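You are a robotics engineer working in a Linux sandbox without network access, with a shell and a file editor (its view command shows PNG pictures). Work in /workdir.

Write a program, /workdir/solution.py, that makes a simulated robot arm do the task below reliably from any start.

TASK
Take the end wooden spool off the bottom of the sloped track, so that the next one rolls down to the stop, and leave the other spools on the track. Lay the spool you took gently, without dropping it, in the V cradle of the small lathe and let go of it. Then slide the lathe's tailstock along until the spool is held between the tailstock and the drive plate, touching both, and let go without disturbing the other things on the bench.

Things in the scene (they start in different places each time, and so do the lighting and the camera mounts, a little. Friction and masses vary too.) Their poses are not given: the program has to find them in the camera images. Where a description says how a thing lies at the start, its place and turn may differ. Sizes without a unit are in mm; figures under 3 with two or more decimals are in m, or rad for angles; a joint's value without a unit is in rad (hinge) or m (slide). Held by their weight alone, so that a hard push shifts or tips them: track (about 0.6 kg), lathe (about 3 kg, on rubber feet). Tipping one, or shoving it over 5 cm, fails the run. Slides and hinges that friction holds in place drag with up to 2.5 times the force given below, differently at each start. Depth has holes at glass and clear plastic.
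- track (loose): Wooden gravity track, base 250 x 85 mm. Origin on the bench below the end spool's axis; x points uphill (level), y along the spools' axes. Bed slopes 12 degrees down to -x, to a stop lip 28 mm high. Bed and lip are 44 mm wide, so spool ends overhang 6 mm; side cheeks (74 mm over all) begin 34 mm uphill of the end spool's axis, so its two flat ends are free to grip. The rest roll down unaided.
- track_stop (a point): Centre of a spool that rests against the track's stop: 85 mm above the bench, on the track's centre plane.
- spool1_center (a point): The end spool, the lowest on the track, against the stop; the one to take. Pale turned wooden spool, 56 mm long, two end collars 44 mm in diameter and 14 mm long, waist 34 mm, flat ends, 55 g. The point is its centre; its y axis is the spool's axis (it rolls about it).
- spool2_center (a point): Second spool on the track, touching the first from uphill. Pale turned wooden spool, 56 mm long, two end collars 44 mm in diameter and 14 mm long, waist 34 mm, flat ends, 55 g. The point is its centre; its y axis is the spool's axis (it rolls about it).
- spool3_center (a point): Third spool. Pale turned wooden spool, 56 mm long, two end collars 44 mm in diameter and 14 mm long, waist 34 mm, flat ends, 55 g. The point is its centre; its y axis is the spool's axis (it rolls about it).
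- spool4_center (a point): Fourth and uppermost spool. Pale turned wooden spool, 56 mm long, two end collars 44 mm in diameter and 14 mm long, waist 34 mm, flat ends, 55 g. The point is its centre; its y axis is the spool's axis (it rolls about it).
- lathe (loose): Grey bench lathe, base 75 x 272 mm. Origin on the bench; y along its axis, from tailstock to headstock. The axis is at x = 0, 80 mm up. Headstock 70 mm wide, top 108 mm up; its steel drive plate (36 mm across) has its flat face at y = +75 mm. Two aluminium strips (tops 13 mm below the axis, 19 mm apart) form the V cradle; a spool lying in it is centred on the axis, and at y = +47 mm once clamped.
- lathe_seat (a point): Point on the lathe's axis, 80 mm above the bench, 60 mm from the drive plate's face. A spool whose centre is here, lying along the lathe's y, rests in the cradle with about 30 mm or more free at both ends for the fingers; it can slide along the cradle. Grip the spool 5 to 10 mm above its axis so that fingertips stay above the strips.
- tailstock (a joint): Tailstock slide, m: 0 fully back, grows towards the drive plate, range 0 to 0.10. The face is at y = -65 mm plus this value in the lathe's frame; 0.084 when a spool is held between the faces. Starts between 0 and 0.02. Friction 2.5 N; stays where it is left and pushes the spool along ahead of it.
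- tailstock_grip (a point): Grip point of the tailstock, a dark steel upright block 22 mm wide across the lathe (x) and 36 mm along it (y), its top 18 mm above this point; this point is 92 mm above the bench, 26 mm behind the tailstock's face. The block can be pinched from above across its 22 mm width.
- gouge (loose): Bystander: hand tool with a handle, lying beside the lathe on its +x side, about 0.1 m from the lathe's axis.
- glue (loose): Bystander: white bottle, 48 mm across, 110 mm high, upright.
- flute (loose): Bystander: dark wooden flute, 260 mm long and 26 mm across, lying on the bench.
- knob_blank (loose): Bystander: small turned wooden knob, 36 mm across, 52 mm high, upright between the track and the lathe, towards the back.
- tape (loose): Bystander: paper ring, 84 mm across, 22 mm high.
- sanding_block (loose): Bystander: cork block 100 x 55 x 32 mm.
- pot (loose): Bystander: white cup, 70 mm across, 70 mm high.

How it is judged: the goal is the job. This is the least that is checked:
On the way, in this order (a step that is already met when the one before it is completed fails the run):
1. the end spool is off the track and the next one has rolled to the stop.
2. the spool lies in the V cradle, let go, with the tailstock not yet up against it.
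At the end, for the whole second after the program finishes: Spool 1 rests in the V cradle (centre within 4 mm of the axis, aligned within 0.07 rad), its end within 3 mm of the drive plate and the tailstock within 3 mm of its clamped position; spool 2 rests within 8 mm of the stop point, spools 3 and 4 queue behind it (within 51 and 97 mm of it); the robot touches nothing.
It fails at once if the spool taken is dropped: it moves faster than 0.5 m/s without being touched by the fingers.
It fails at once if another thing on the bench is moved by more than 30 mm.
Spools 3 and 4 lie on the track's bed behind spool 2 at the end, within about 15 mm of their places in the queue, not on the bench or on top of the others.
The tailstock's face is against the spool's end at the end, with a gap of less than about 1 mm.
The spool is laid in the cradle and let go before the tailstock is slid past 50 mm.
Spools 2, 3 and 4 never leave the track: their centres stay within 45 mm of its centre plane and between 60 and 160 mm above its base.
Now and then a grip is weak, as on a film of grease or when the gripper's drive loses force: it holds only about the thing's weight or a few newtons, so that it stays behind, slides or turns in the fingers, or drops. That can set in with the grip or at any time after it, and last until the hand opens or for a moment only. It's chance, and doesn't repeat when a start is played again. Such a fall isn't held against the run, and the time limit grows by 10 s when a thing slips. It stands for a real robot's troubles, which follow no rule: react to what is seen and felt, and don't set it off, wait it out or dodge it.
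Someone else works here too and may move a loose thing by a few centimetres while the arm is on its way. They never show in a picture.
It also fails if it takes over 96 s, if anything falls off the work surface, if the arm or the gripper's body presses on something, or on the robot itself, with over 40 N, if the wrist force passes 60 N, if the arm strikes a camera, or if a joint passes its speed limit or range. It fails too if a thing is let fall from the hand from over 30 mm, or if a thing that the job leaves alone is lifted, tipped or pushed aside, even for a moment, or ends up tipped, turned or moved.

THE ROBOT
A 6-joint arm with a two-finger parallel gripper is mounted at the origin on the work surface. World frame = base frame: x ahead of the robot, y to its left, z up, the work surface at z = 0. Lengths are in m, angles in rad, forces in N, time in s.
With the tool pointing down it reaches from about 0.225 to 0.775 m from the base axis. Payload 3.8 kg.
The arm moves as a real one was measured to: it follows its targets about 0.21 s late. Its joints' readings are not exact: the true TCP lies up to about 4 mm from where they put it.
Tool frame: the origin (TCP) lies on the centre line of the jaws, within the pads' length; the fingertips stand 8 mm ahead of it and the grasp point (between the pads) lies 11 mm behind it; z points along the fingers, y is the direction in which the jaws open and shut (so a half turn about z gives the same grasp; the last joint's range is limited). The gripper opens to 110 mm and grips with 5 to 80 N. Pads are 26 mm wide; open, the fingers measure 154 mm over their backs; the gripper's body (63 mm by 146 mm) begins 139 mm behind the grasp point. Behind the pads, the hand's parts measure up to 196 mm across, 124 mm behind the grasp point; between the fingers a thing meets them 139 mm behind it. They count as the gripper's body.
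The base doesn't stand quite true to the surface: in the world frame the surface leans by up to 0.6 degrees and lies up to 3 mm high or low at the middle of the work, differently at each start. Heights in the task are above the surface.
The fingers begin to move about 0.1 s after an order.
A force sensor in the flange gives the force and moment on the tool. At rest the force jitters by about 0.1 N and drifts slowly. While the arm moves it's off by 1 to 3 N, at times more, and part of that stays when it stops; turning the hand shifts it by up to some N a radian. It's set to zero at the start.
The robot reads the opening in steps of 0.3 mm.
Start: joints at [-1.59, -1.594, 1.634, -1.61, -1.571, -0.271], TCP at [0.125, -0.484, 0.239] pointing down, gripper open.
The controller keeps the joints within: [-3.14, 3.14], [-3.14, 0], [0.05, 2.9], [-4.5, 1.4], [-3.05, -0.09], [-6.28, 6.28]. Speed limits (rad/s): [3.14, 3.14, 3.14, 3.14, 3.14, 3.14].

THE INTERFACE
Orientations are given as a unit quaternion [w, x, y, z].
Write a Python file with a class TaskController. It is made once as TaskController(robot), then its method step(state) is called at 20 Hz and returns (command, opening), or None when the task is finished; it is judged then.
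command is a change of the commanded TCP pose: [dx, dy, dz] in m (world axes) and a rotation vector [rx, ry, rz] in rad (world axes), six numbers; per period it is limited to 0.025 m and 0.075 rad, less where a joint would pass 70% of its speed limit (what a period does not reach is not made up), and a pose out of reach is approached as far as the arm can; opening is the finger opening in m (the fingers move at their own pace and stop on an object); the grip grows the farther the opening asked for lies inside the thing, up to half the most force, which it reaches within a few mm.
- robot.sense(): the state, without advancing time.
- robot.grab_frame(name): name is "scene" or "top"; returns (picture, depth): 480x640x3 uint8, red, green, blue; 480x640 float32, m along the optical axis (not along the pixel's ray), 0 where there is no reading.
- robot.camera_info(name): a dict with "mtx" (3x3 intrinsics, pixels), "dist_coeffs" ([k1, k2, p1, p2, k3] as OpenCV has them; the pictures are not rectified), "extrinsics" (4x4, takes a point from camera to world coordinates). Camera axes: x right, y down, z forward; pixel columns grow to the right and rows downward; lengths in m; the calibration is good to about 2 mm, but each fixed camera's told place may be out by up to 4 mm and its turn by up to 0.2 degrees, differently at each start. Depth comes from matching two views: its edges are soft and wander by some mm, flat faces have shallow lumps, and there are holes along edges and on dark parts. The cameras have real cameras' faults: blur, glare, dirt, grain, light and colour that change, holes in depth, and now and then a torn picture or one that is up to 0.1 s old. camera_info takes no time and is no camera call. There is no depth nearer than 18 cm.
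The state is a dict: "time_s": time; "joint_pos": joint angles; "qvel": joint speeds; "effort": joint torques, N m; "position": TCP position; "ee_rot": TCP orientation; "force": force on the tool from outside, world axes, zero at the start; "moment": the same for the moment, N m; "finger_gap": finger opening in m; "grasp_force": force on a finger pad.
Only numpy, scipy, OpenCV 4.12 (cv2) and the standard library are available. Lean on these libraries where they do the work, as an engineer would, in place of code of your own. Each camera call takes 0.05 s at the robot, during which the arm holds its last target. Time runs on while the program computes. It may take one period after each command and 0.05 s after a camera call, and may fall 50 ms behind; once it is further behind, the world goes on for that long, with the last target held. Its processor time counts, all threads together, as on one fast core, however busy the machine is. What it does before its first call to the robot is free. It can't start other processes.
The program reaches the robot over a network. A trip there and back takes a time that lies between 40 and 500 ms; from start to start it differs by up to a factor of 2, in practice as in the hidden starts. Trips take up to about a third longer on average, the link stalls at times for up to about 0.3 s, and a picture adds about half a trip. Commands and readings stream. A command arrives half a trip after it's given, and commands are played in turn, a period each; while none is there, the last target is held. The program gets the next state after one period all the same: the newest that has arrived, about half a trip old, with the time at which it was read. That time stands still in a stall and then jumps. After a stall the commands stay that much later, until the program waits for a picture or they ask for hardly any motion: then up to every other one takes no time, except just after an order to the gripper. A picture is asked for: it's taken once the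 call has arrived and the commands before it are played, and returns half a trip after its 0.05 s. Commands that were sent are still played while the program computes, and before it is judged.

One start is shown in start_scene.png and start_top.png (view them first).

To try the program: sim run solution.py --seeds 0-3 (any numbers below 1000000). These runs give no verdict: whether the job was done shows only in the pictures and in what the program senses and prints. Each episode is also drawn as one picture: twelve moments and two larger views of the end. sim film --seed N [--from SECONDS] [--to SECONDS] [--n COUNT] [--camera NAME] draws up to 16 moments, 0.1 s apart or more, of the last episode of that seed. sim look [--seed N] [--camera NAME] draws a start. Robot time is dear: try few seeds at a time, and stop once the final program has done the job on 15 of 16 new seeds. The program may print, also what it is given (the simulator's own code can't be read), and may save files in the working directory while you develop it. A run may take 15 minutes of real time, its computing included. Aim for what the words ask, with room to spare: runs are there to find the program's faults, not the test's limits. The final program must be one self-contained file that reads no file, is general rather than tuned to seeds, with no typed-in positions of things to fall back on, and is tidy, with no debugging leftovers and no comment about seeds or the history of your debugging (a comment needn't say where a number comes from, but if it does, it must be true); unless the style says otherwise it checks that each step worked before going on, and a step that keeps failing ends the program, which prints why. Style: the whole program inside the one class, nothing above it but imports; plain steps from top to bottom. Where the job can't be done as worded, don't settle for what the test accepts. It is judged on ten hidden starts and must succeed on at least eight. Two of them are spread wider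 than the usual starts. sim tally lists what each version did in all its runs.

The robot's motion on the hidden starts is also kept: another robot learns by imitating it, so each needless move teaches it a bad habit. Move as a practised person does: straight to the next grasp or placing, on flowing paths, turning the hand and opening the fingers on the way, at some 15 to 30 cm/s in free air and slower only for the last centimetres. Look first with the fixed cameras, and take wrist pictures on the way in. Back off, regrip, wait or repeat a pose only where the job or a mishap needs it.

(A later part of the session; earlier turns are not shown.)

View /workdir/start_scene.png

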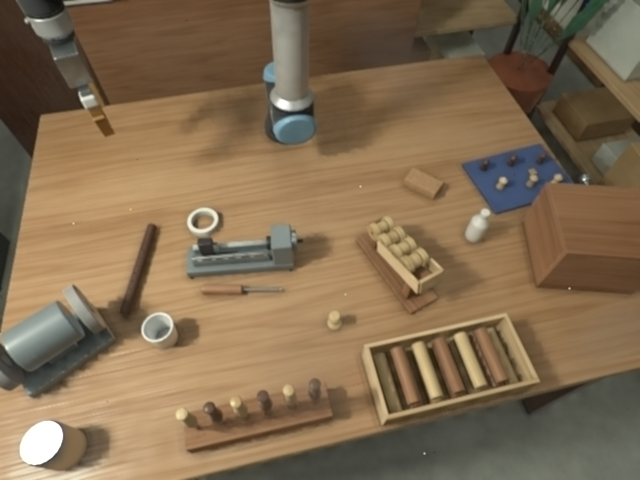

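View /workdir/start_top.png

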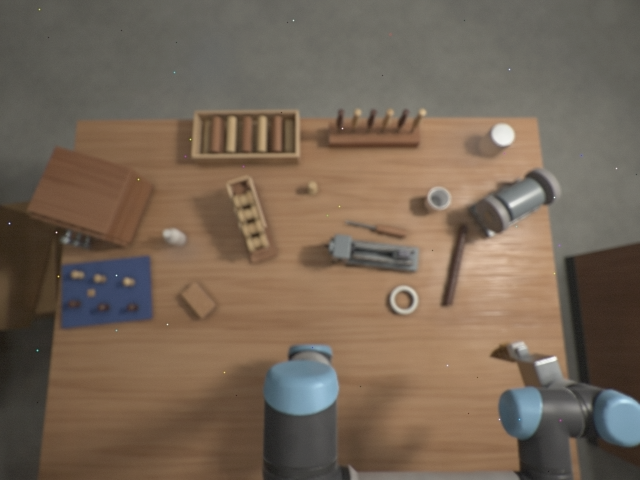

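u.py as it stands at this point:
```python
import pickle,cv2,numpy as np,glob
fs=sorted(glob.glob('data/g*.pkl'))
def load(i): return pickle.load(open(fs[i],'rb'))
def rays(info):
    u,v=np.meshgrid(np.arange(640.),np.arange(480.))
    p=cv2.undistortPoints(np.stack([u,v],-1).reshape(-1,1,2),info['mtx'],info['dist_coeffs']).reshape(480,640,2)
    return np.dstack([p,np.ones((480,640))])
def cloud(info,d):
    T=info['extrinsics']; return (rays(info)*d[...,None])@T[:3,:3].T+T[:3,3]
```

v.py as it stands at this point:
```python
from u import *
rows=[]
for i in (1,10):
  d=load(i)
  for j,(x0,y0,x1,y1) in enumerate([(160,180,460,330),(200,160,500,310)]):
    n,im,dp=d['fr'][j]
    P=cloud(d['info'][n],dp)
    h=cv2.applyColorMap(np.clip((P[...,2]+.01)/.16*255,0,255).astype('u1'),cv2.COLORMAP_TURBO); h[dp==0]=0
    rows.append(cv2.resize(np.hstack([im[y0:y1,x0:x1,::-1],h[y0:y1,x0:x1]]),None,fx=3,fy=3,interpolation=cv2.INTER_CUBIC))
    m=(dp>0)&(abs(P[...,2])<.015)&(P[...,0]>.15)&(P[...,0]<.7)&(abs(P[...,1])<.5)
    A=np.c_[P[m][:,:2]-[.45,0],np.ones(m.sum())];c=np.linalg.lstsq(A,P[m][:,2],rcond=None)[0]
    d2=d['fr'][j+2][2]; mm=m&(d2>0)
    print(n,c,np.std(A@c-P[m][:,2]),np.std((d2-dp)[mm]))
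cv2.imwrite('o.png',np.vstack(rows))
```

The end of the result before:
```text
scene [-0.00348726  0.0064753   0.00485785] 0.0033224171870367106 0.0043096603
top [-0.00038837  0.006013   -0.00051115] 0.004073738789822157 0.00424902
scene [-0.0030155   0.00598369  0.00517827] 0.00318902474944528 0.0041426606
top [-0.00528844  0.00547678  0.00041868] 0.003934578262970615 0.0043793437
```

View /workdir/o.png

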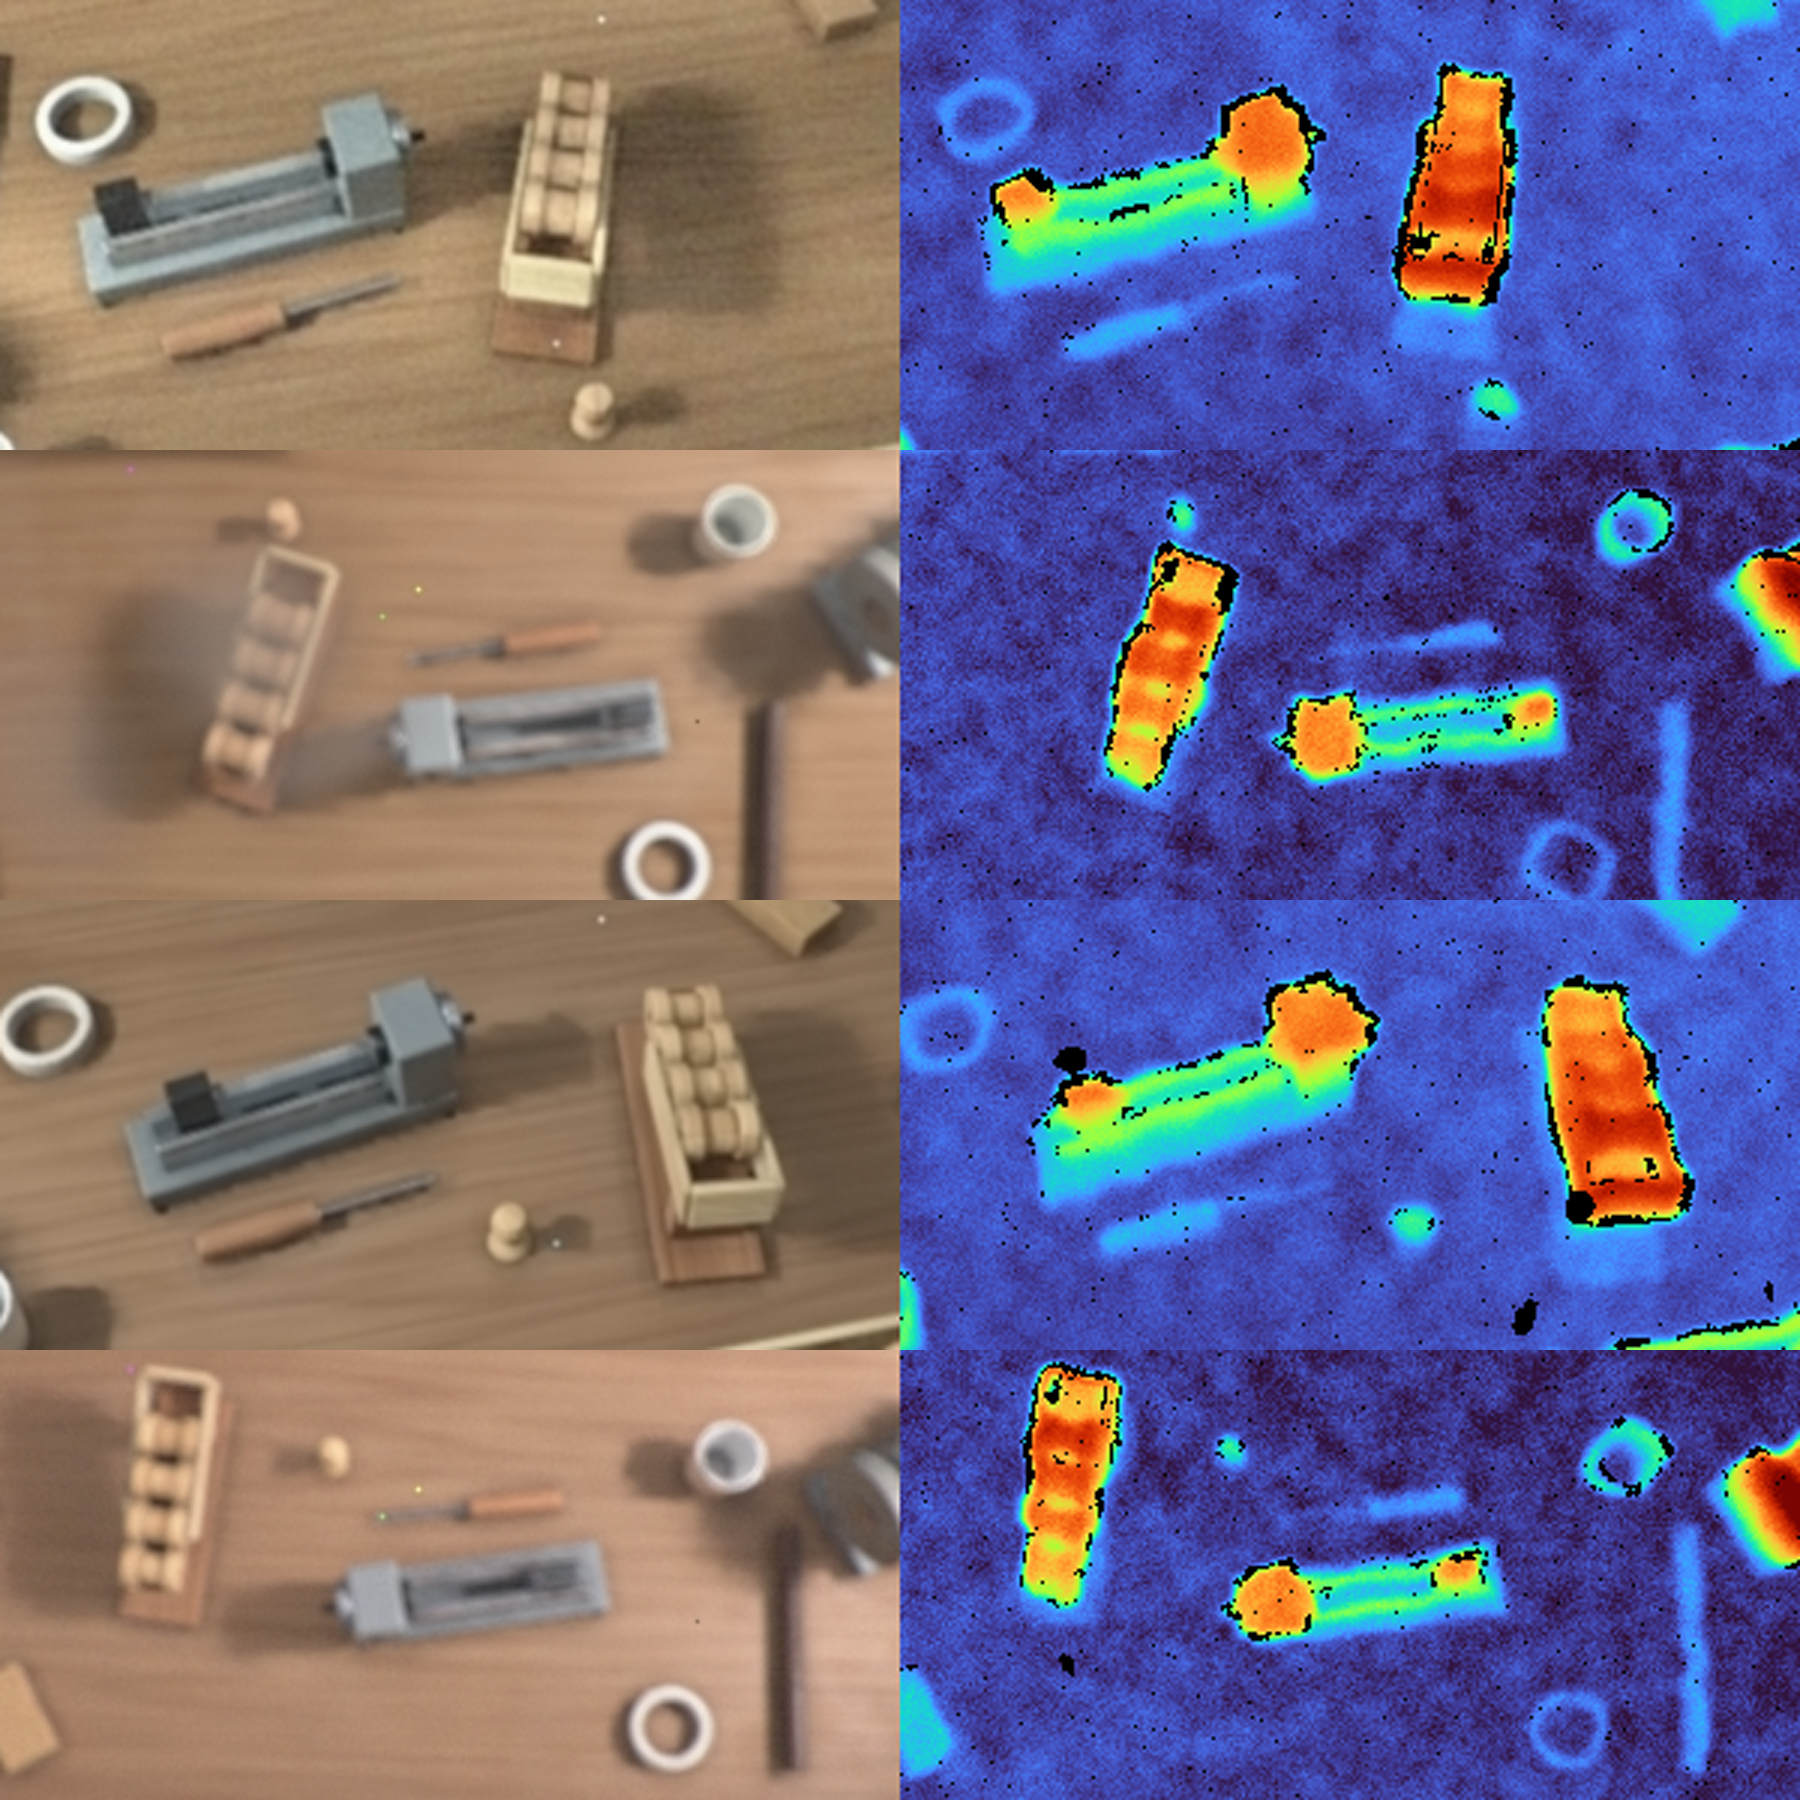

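```bash
cd /workdir; cat > v.py <<'E'
from u import *
np.set_printoptions(precision=1,suppress=True)
for i in range(12):
  d=load(i); o=[]
  for j in range(4):
    n,im,dp=d['fr'][j]
    P=cloud(d['info'][n],dp)
    m=(dp>0)&(abs(P[...,2])<.02)&(P[...,0]>.1)&(P[...,0]<.7)&(abs(P[...,1])<.5)
    A=np.c_[P[m][:,:2]-[.45,0],np.ones(m.sum())];z=P[m][:,2];k=np.ones(len(z),bool)
    for _ in range(4):
        c=np.linalg.lstsq(A[k],z[k],rcond=None)[0];k=abs(A@c-z)<.007
    o.append(c*1000)
  print(i,o[0],o[2],o[1],o[3],d['info']['scene']['extrinsics'][:3,3]*1000)
E
python3 v.py; sim look --seed 1; ls pics
```

```text
0 [-7.9  1.2 -1.3] [-8.2  1.  -1.2] [-9.6  1.9  0.2] [-9.8  2.3  0.1] [1090.3 -151.4  956.4]
1 [-3.9  7.5  4.7] [-3.3  7.5  4.6] [-0.9  7.3 -1. ] [-0.7  6.9 -1. ] [1080.2 -133.2  998.2]
2 [3.  8.8 5.6] [3.1 8.3 5.7] [ 8.2  7.9 -3.7] [ 8.3  7.6 -3.5] [1068.4 -152.6  962.6]
3 [ 3.2 -3.5  0.3] [ 2.2 -3.5  0.3] [ 1.6 -3.2  5.2] [ 0.4 -4.1  5. ] [1071.3 -108.6  982.6]
4 [0.9 9.  2. ] [1.2 9.2 2.2] [3.6 6.5 6.3] [4.4 6.9 6.3] [1097.7 -128.6  982.7]
5 [-8.7 -2.3  7. ] [-8.2 -2.3  6.9] [-4.5 -0.9  1.6] [-5.3 -0.7  1.5] [1101.2 -111.7  983.1]
6 [-1.7  7.   3.7] [-2.   6.5  3.9] [-0.5  9.4 -4. ] [ 0.2  8.8 -4. ] [1085.7 -150.3  982.3]
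7 [12.3  1.8 -4. ] [12.3  3.  -4. ] [11.6  1.  -8.1] [11.5  1.2 -8. ] [1088.8 -141.9  988.2]
8 [-5.4 -0.4  1.8] [-5.9 -0.7  1.7] [-5.4 -3.8  3.6] [-5.1 -3.8  3.7] [1095.3 -118.3  965.5]
9 [-1.5 -3.5 -0.7] [-0.2 -2.9 -0.7] [-4.4 -2.5  3.8] [-3.7 -2.8  3.7] [1114.2 -129.6  956.5]
10 [-4.   6.5  5.1] [-3.5  5.9  5.2] [-6.6  6.3  0.1] [-8.1  6.3  0. ] [1090.2 -128.2  978.2]
11 [-6.9  2.8 -0.7] [-5.1  2.3 -0.6] [-6.4  0.2 -1.6] [-5.8  0.3 -1.4] [1088.6 -138.6  987.6]
picture: /workdir/pics/look_1.png
look_1.png
```

```bash
cd /workdir; cat > v.py <<'E'
from u import *
T=[]
for i,(x,y) in [(1,(180,195)),(9,(155,205)),(7,(345,205)),(2,(325,180))]:
    d=load(i);im=(d['fr'][0][1].astype('f4')+d['fr'][2][1])/2
    T.append(cv2.resize(im[y:y+95,x:x+140,::-1],None,fx=7,fy=7,interpolation=cv2.INTER_LANCZOS4))
cv2.imwrite('o.png',np.vstack([np.hstack(T[:2]),np.hstack(T[2:])])*1.2)
T=[]
for i,(x,y) in [(3,(315,225)),(9,(355,175)),(7,(220,235)),(0,(245,228)),(6,(170,215)),(10,(345,195))]:
    d=load(i);im=(d['fr'][0][1].astype('f4')+d['fr'][2][1])/2
    T.append(cv2.resize(im[y:y+120,x:x+100,::-1],None,fx=6.5,fy=6.5,interpolation=cv2.INTER_LANCZOS4))
cv2.imwrite('o2.png',np.vstack([np.hstack(T[:3]),np.hstack(T[3:])]))
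E
python3 v.py
```

View /workdir/o.png

View /workdir/o2.png

```text
[ WARN:0@0.197] global loadsave.cpp:1063 imwrite_ Unsupported depth image for selected encoder is fallbacked to CV_8U.
```

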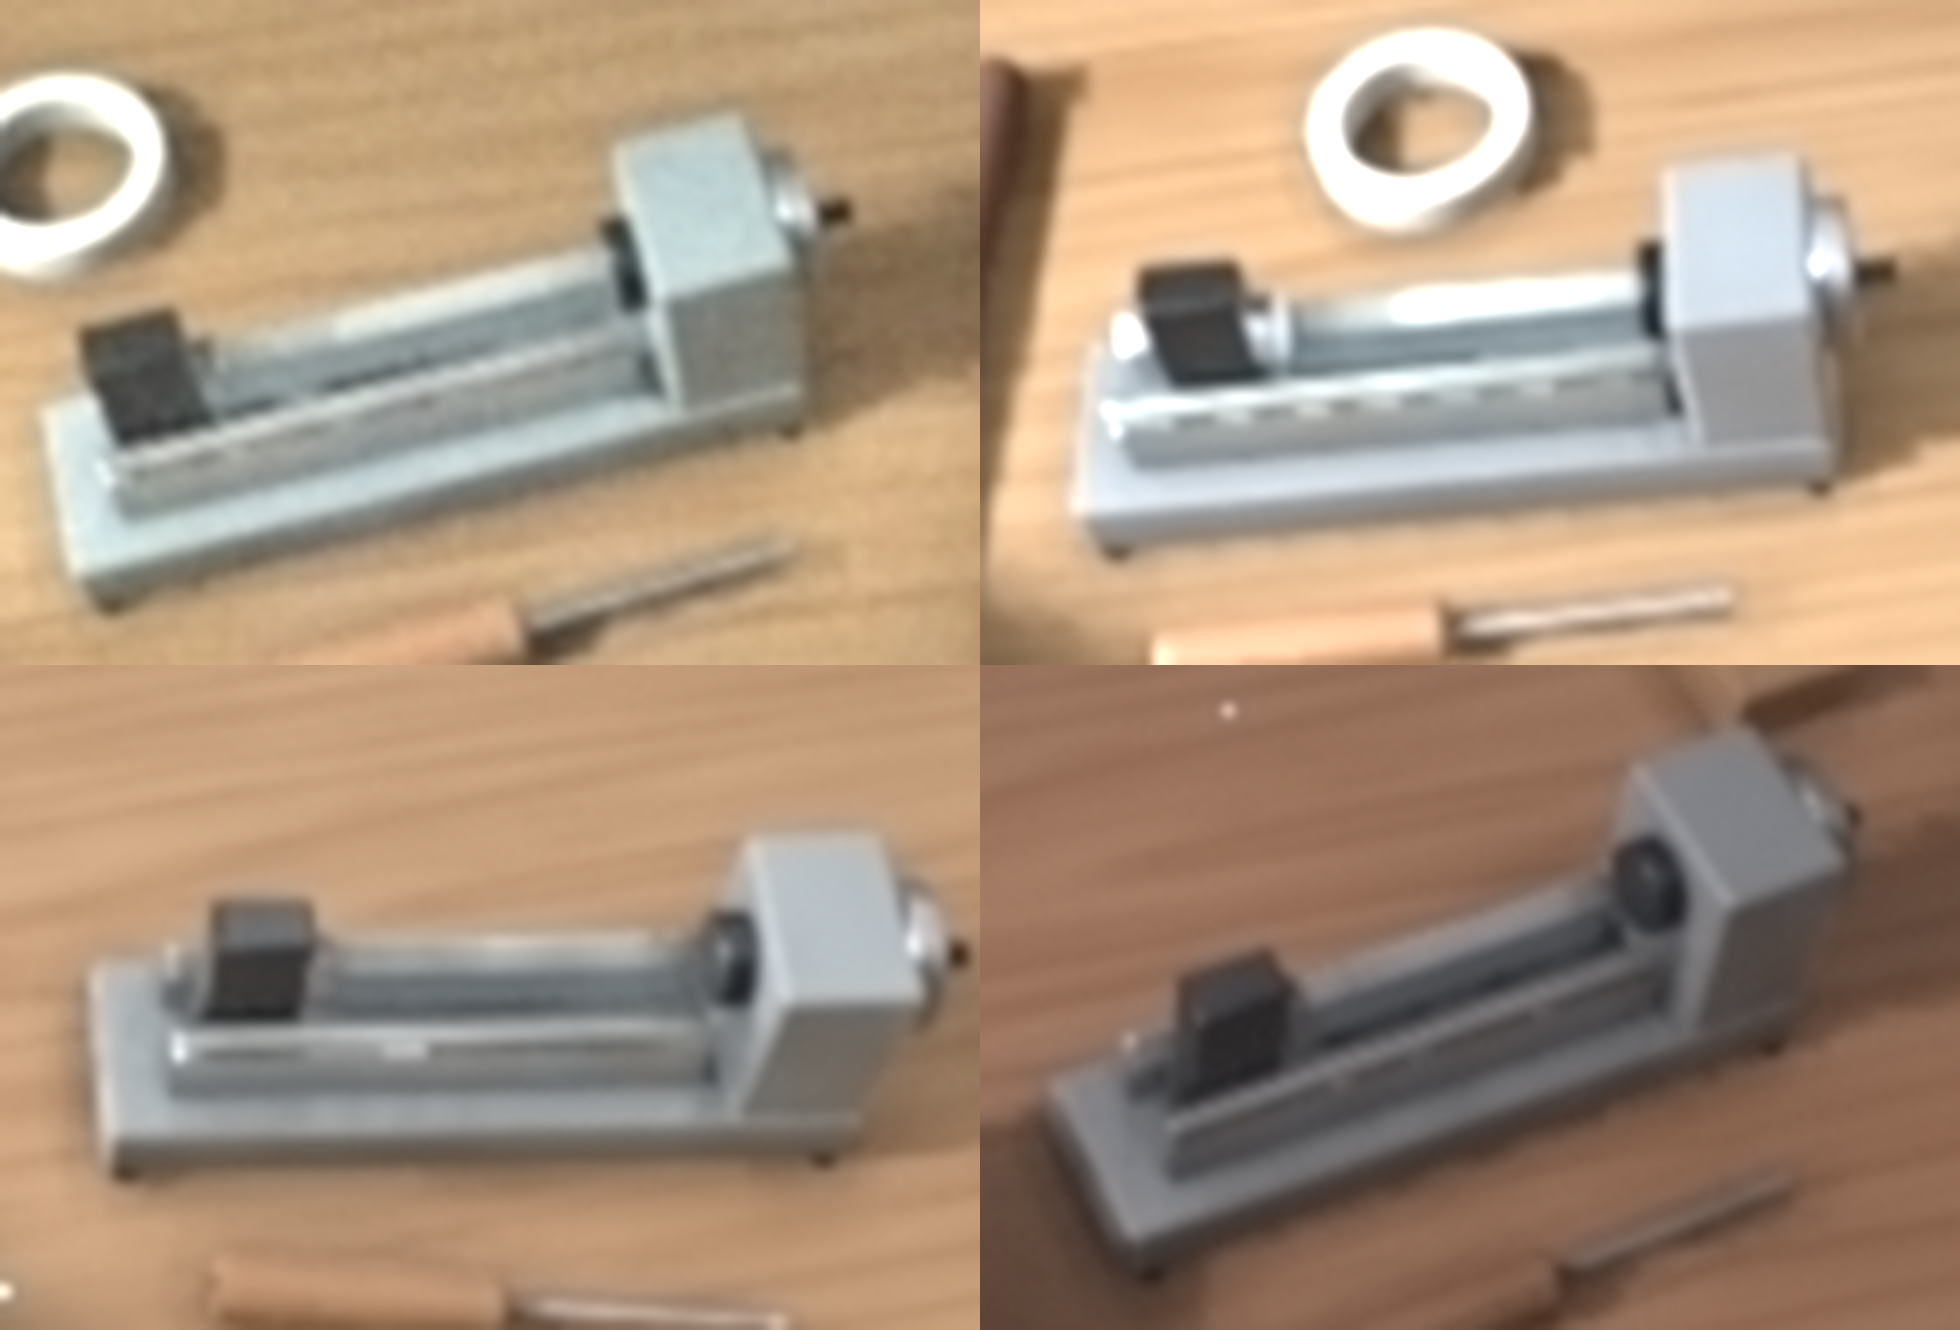

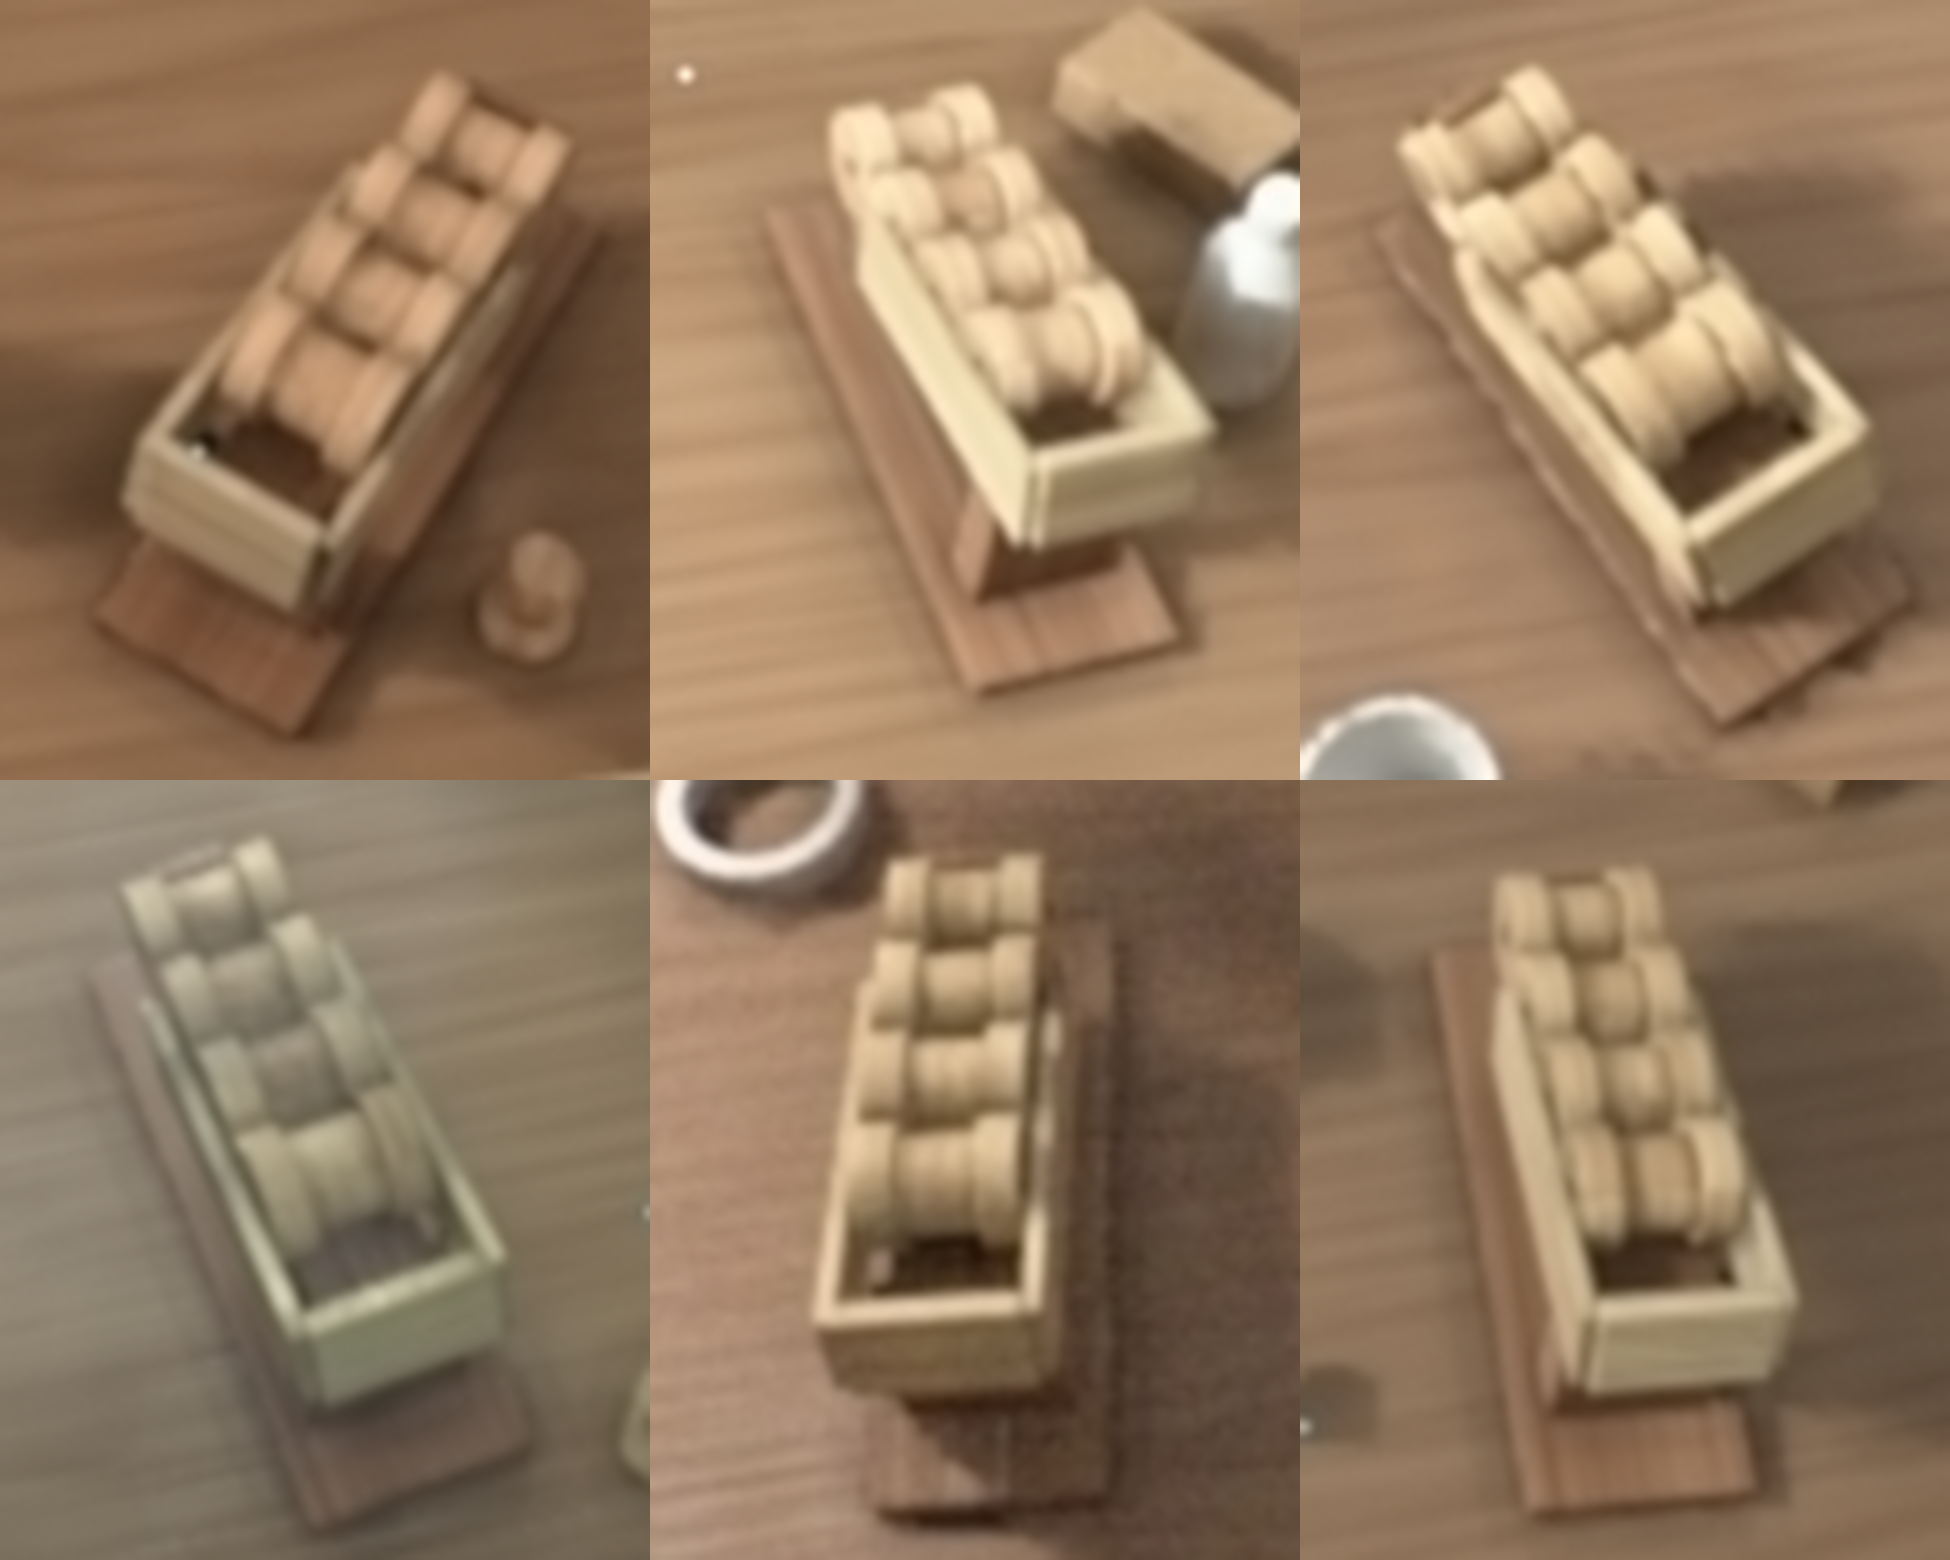

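```bash
cd /workdir; cat >> u.py <<'E'
def plane(P,dp):
    m=(dp>0)&(abs(P[...,2])<.025)&(P[...,0]>.1)&(P[...,0]<.7)&(abs(P[...,1])<.5)
    A=np.c_[P[m][:,:2],np.ones(m.sum())];z=P[m][:,2];k=np.ones(len(z),bool)
    for _ in range(4):
        c=np.linalg.lstsq(A[k],z[k],rcond=None)[0];k=abs(A@c-z)<.007
    return c
def level(info,dp):
    from scipy.spatial.transform import Rotation as R
    c=plane(cloud(info,dp),dp); n=np.array([-c[0],-c[1],1]);n/=np.linalg.norm(n)
    L=np.eye(4);L[:3,:3]=R.from_rotvec(np.cross(n,[0,0,1])).as_matrix();L[2,3]=-c[2]
    return dict(info,extrinsics=L@info['extrinsics'])
E
cat > v.py <<'E'
from u import *
from scipy.optimize import minimize
from scipy.ndimage import map_coordinates,gaussian_filter
def hl(x,y):
    h=np.zeros_like(x)
    h[(abs(x)<37)&(abs(y)<136)]=26; h[(abs(x)<24)&(y>-120)&(y<85)]=58
    h[(abs(x)<35)&(y>83)&(y<135)]=108;h[(abs(x)<11)&(abs(y+81)<18)]=108
    return h
def ht(x,y):
    h=np.zeros_like(x)
    h[(abs(y)<42)&(x>-40)&(x<210)]=12
    m=(abs(y)<28)&(x>-25)&(x<150);h[m]=100+.21*x[m]
    m=(abs(y)>28)&(abs(y)<37)&(x>34)&(x<200)|(abs(y)<37)&(x>190)&(x<200);h[m]=90+.21*x[m]
    m=(abs(y)<28)&(x>150)&(x<190);h[m]=65+.21*x[m]
    return h
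res=[];acc={0:[],1:[]}
for i in range(12):
    d=load(i);Ps=[]
    for n,im,dp in d['fr']:
        Ps.append(cloud(level(d['info'][n],dp),dp)[dp>0]*1000)
    P=np.vstack([Ps[1],Ps[3]]);P=P[(P[:,0]>100)&(P[:,0]<900)&(abs(P[:,1])<600)]
    H=np.zeros((160,240),'f4');np.maximum.at(H,((P[:,0]-100).astype(int)//5,(P[:,1]+600).astype(int)//5),P[:,2])
    o=[]
    for k,(f,c) in enumerate(((hl,0),(ht,85))):
        g=np.arange(-30,31)*5.;X,Y=np.meshgrid(g,g,indexing='ij');best=(1e99,)
        for a in np.radians(np.arange(-60,61,5)):
            t=f(X*np.cos(a)+Y*np.sin(a)+c,-X*np.sin(a)+Y*np.cos(a)).astype('f4');w=cv2.dilate((t>0).astype('f4'),np.ones((5,5)))
            r=cv2.matchTemplate(H,t,cv2.TM_SQDIFF,mask=w)/w.sum();j=np.unravel_index(r.argmin(),r.shape)
            if r.min()<best[0]:best=(r.min(),100+(j[0]+30.5)*5-c*np.cos(a),-600+(j[1]+30.5)*5-c*np.sin(a),a)
        g=np.arange(-250,251)*1.;X,Y=np.meshgrid(g,g,indexing='ij');Tm=gaussian_filter(f(X,Y),3)
        def loc(p,Q):
            q=Q-[p[0],p[1],0];a=p[2]/100;return np.c_[q[:,0]*np.cos(a)+q[:,1]*np.sin(a),-q[:,0]*np.sin(a)+q[:,1]*np.cos(a),q[:,2]]
        p=np.array([best[1],best[2],best[3]*100]);q=loc(p,P);Q=P[(abs(q[:,0]-c)<(55,140)[k])&(abs(q[:,1])<(160,55)[k])]
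        def cost(p):
            q=loc(p,Q);return np.mean(np.minimum(abs(map_coordinates(Tm,(q[:,:2]+250).T,order=1)-q[:,2]),40))
        p=minimize(cost,p,method='Powell').x
        o.append([p[0],p[1],p[2]/100]); acc[k].append([loc(p,Q) for Q in Ps])
        print(i,k,round(best[0]**.5),p.round(1),end=' | ')
    print();res.append(o)
np.save('coarse.npy',res)
rows=[]
for k in (0,1):
    P=np.vstack([np.vstack(a) for a in acc[k]])
    if k==0:P=P[:,[1,0,2]]
    else:P=P-[80,0,0]
    P=P[(abs(P[:,0])<170)&(abs(P[:,1])<60)&(P[:,2]>-10)&(P[:,2]<160)]
    def hist(Q,a,b,ra,rb):
        h=np.histogram2d(Q[:,b],Q[:,a],[np.arange(*rb),np.arange(*ra)])[0][::-1];h=gaussian_filter(h,.7)
        im=cv2.resize(np.clip(np.sqrt(h/np.percentile(h,98))*255,0,255).astype('u1'),None,fx=4,fy=4);im=cv2.cvtColor(im,cv2.COLOR_GRAY2BGR)
        for x in range(-200,200,20):
            im[:,np.clip((x-ra[0])*4,0,im.shape[1]-1)]=(0,0,255) if x==0 else (120,90,0)
            im[np.clip((rb[1]-1-x)*4,0,im.shape[0]-1)]=(0,0,255) if x==0 else (120,90,0)
        return im
    sl=P[(P[:,0]>-30)&(P[:,0]<60)] if k==0 else P[(P[:,0]>75)&(P[:,0]<100)]
    rows.append(np.hstack([hist(P,0,2,(-170,171),(-10,161)),hist(sl,1,2,(-60,61),(-10,161))]))
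cv2.imwrite('o.png',np.vstack(rows))
E
python3 v.py
```

View /workdir/o.png

```text
0 0 25 [491.6 234.9  -3.8] | 0 1 26 [ 499.7 -108.4   16.3] | 
1 0 24 [ 470.3 -217.7   11.3] | 1 1 27 [443.9  80.5 -32.6] | 
2 0 25 [497.  152.5  15.9] | 2 1 27 [ 523.7 -101.8  -33.1] | 
3 0 24 [ 538.3 -231.2  -18.2] | 3 1 29 [541.  149.3 -70.7] | 
4 0 24 [ 461.9 -283.5  -22.3] | 4 1 30 [413.  216.7 -45.3] | 
5 0 22 [483.7 -98.3 -14.1] | 5 1 32 [490.9 278.6 -38.5] | 
6 0 24 [495.6 281.  -23. ] | 6 1 29 [ 455.9 -264.4  -10.2] | 
7 0 22 [581.  195.6 -17.5] | 7 1 28 [ 536.2 -209.6   41.3] | 
8 0 24 [560.2 189.5  19.7] | 8 1 25 [ 552.7 -143.6   25.1] | 
9 0 25 [ 459.3 -276.9   -6.5] | 9 1 26 [378.4 191.    8.8] | 
10 0 22 [ 490.9 -163.6   18. ] | 10 1 25 [499.3 168.9 -12.3] | 
11 0 22 [ 514.7 -166.4   -7.7] | 11 1 28 [525.6 117.4 -18.6] | 
/workdir/v.py:29: RuntimeWarning: overflow encountered in cast
  if r.min()<best[0]:best=(r.min(),100+(j[0]+30.5)*5-c*np.cos(a),-600+(j[1]+30.5)*5-c*np.sin(a),a)
```

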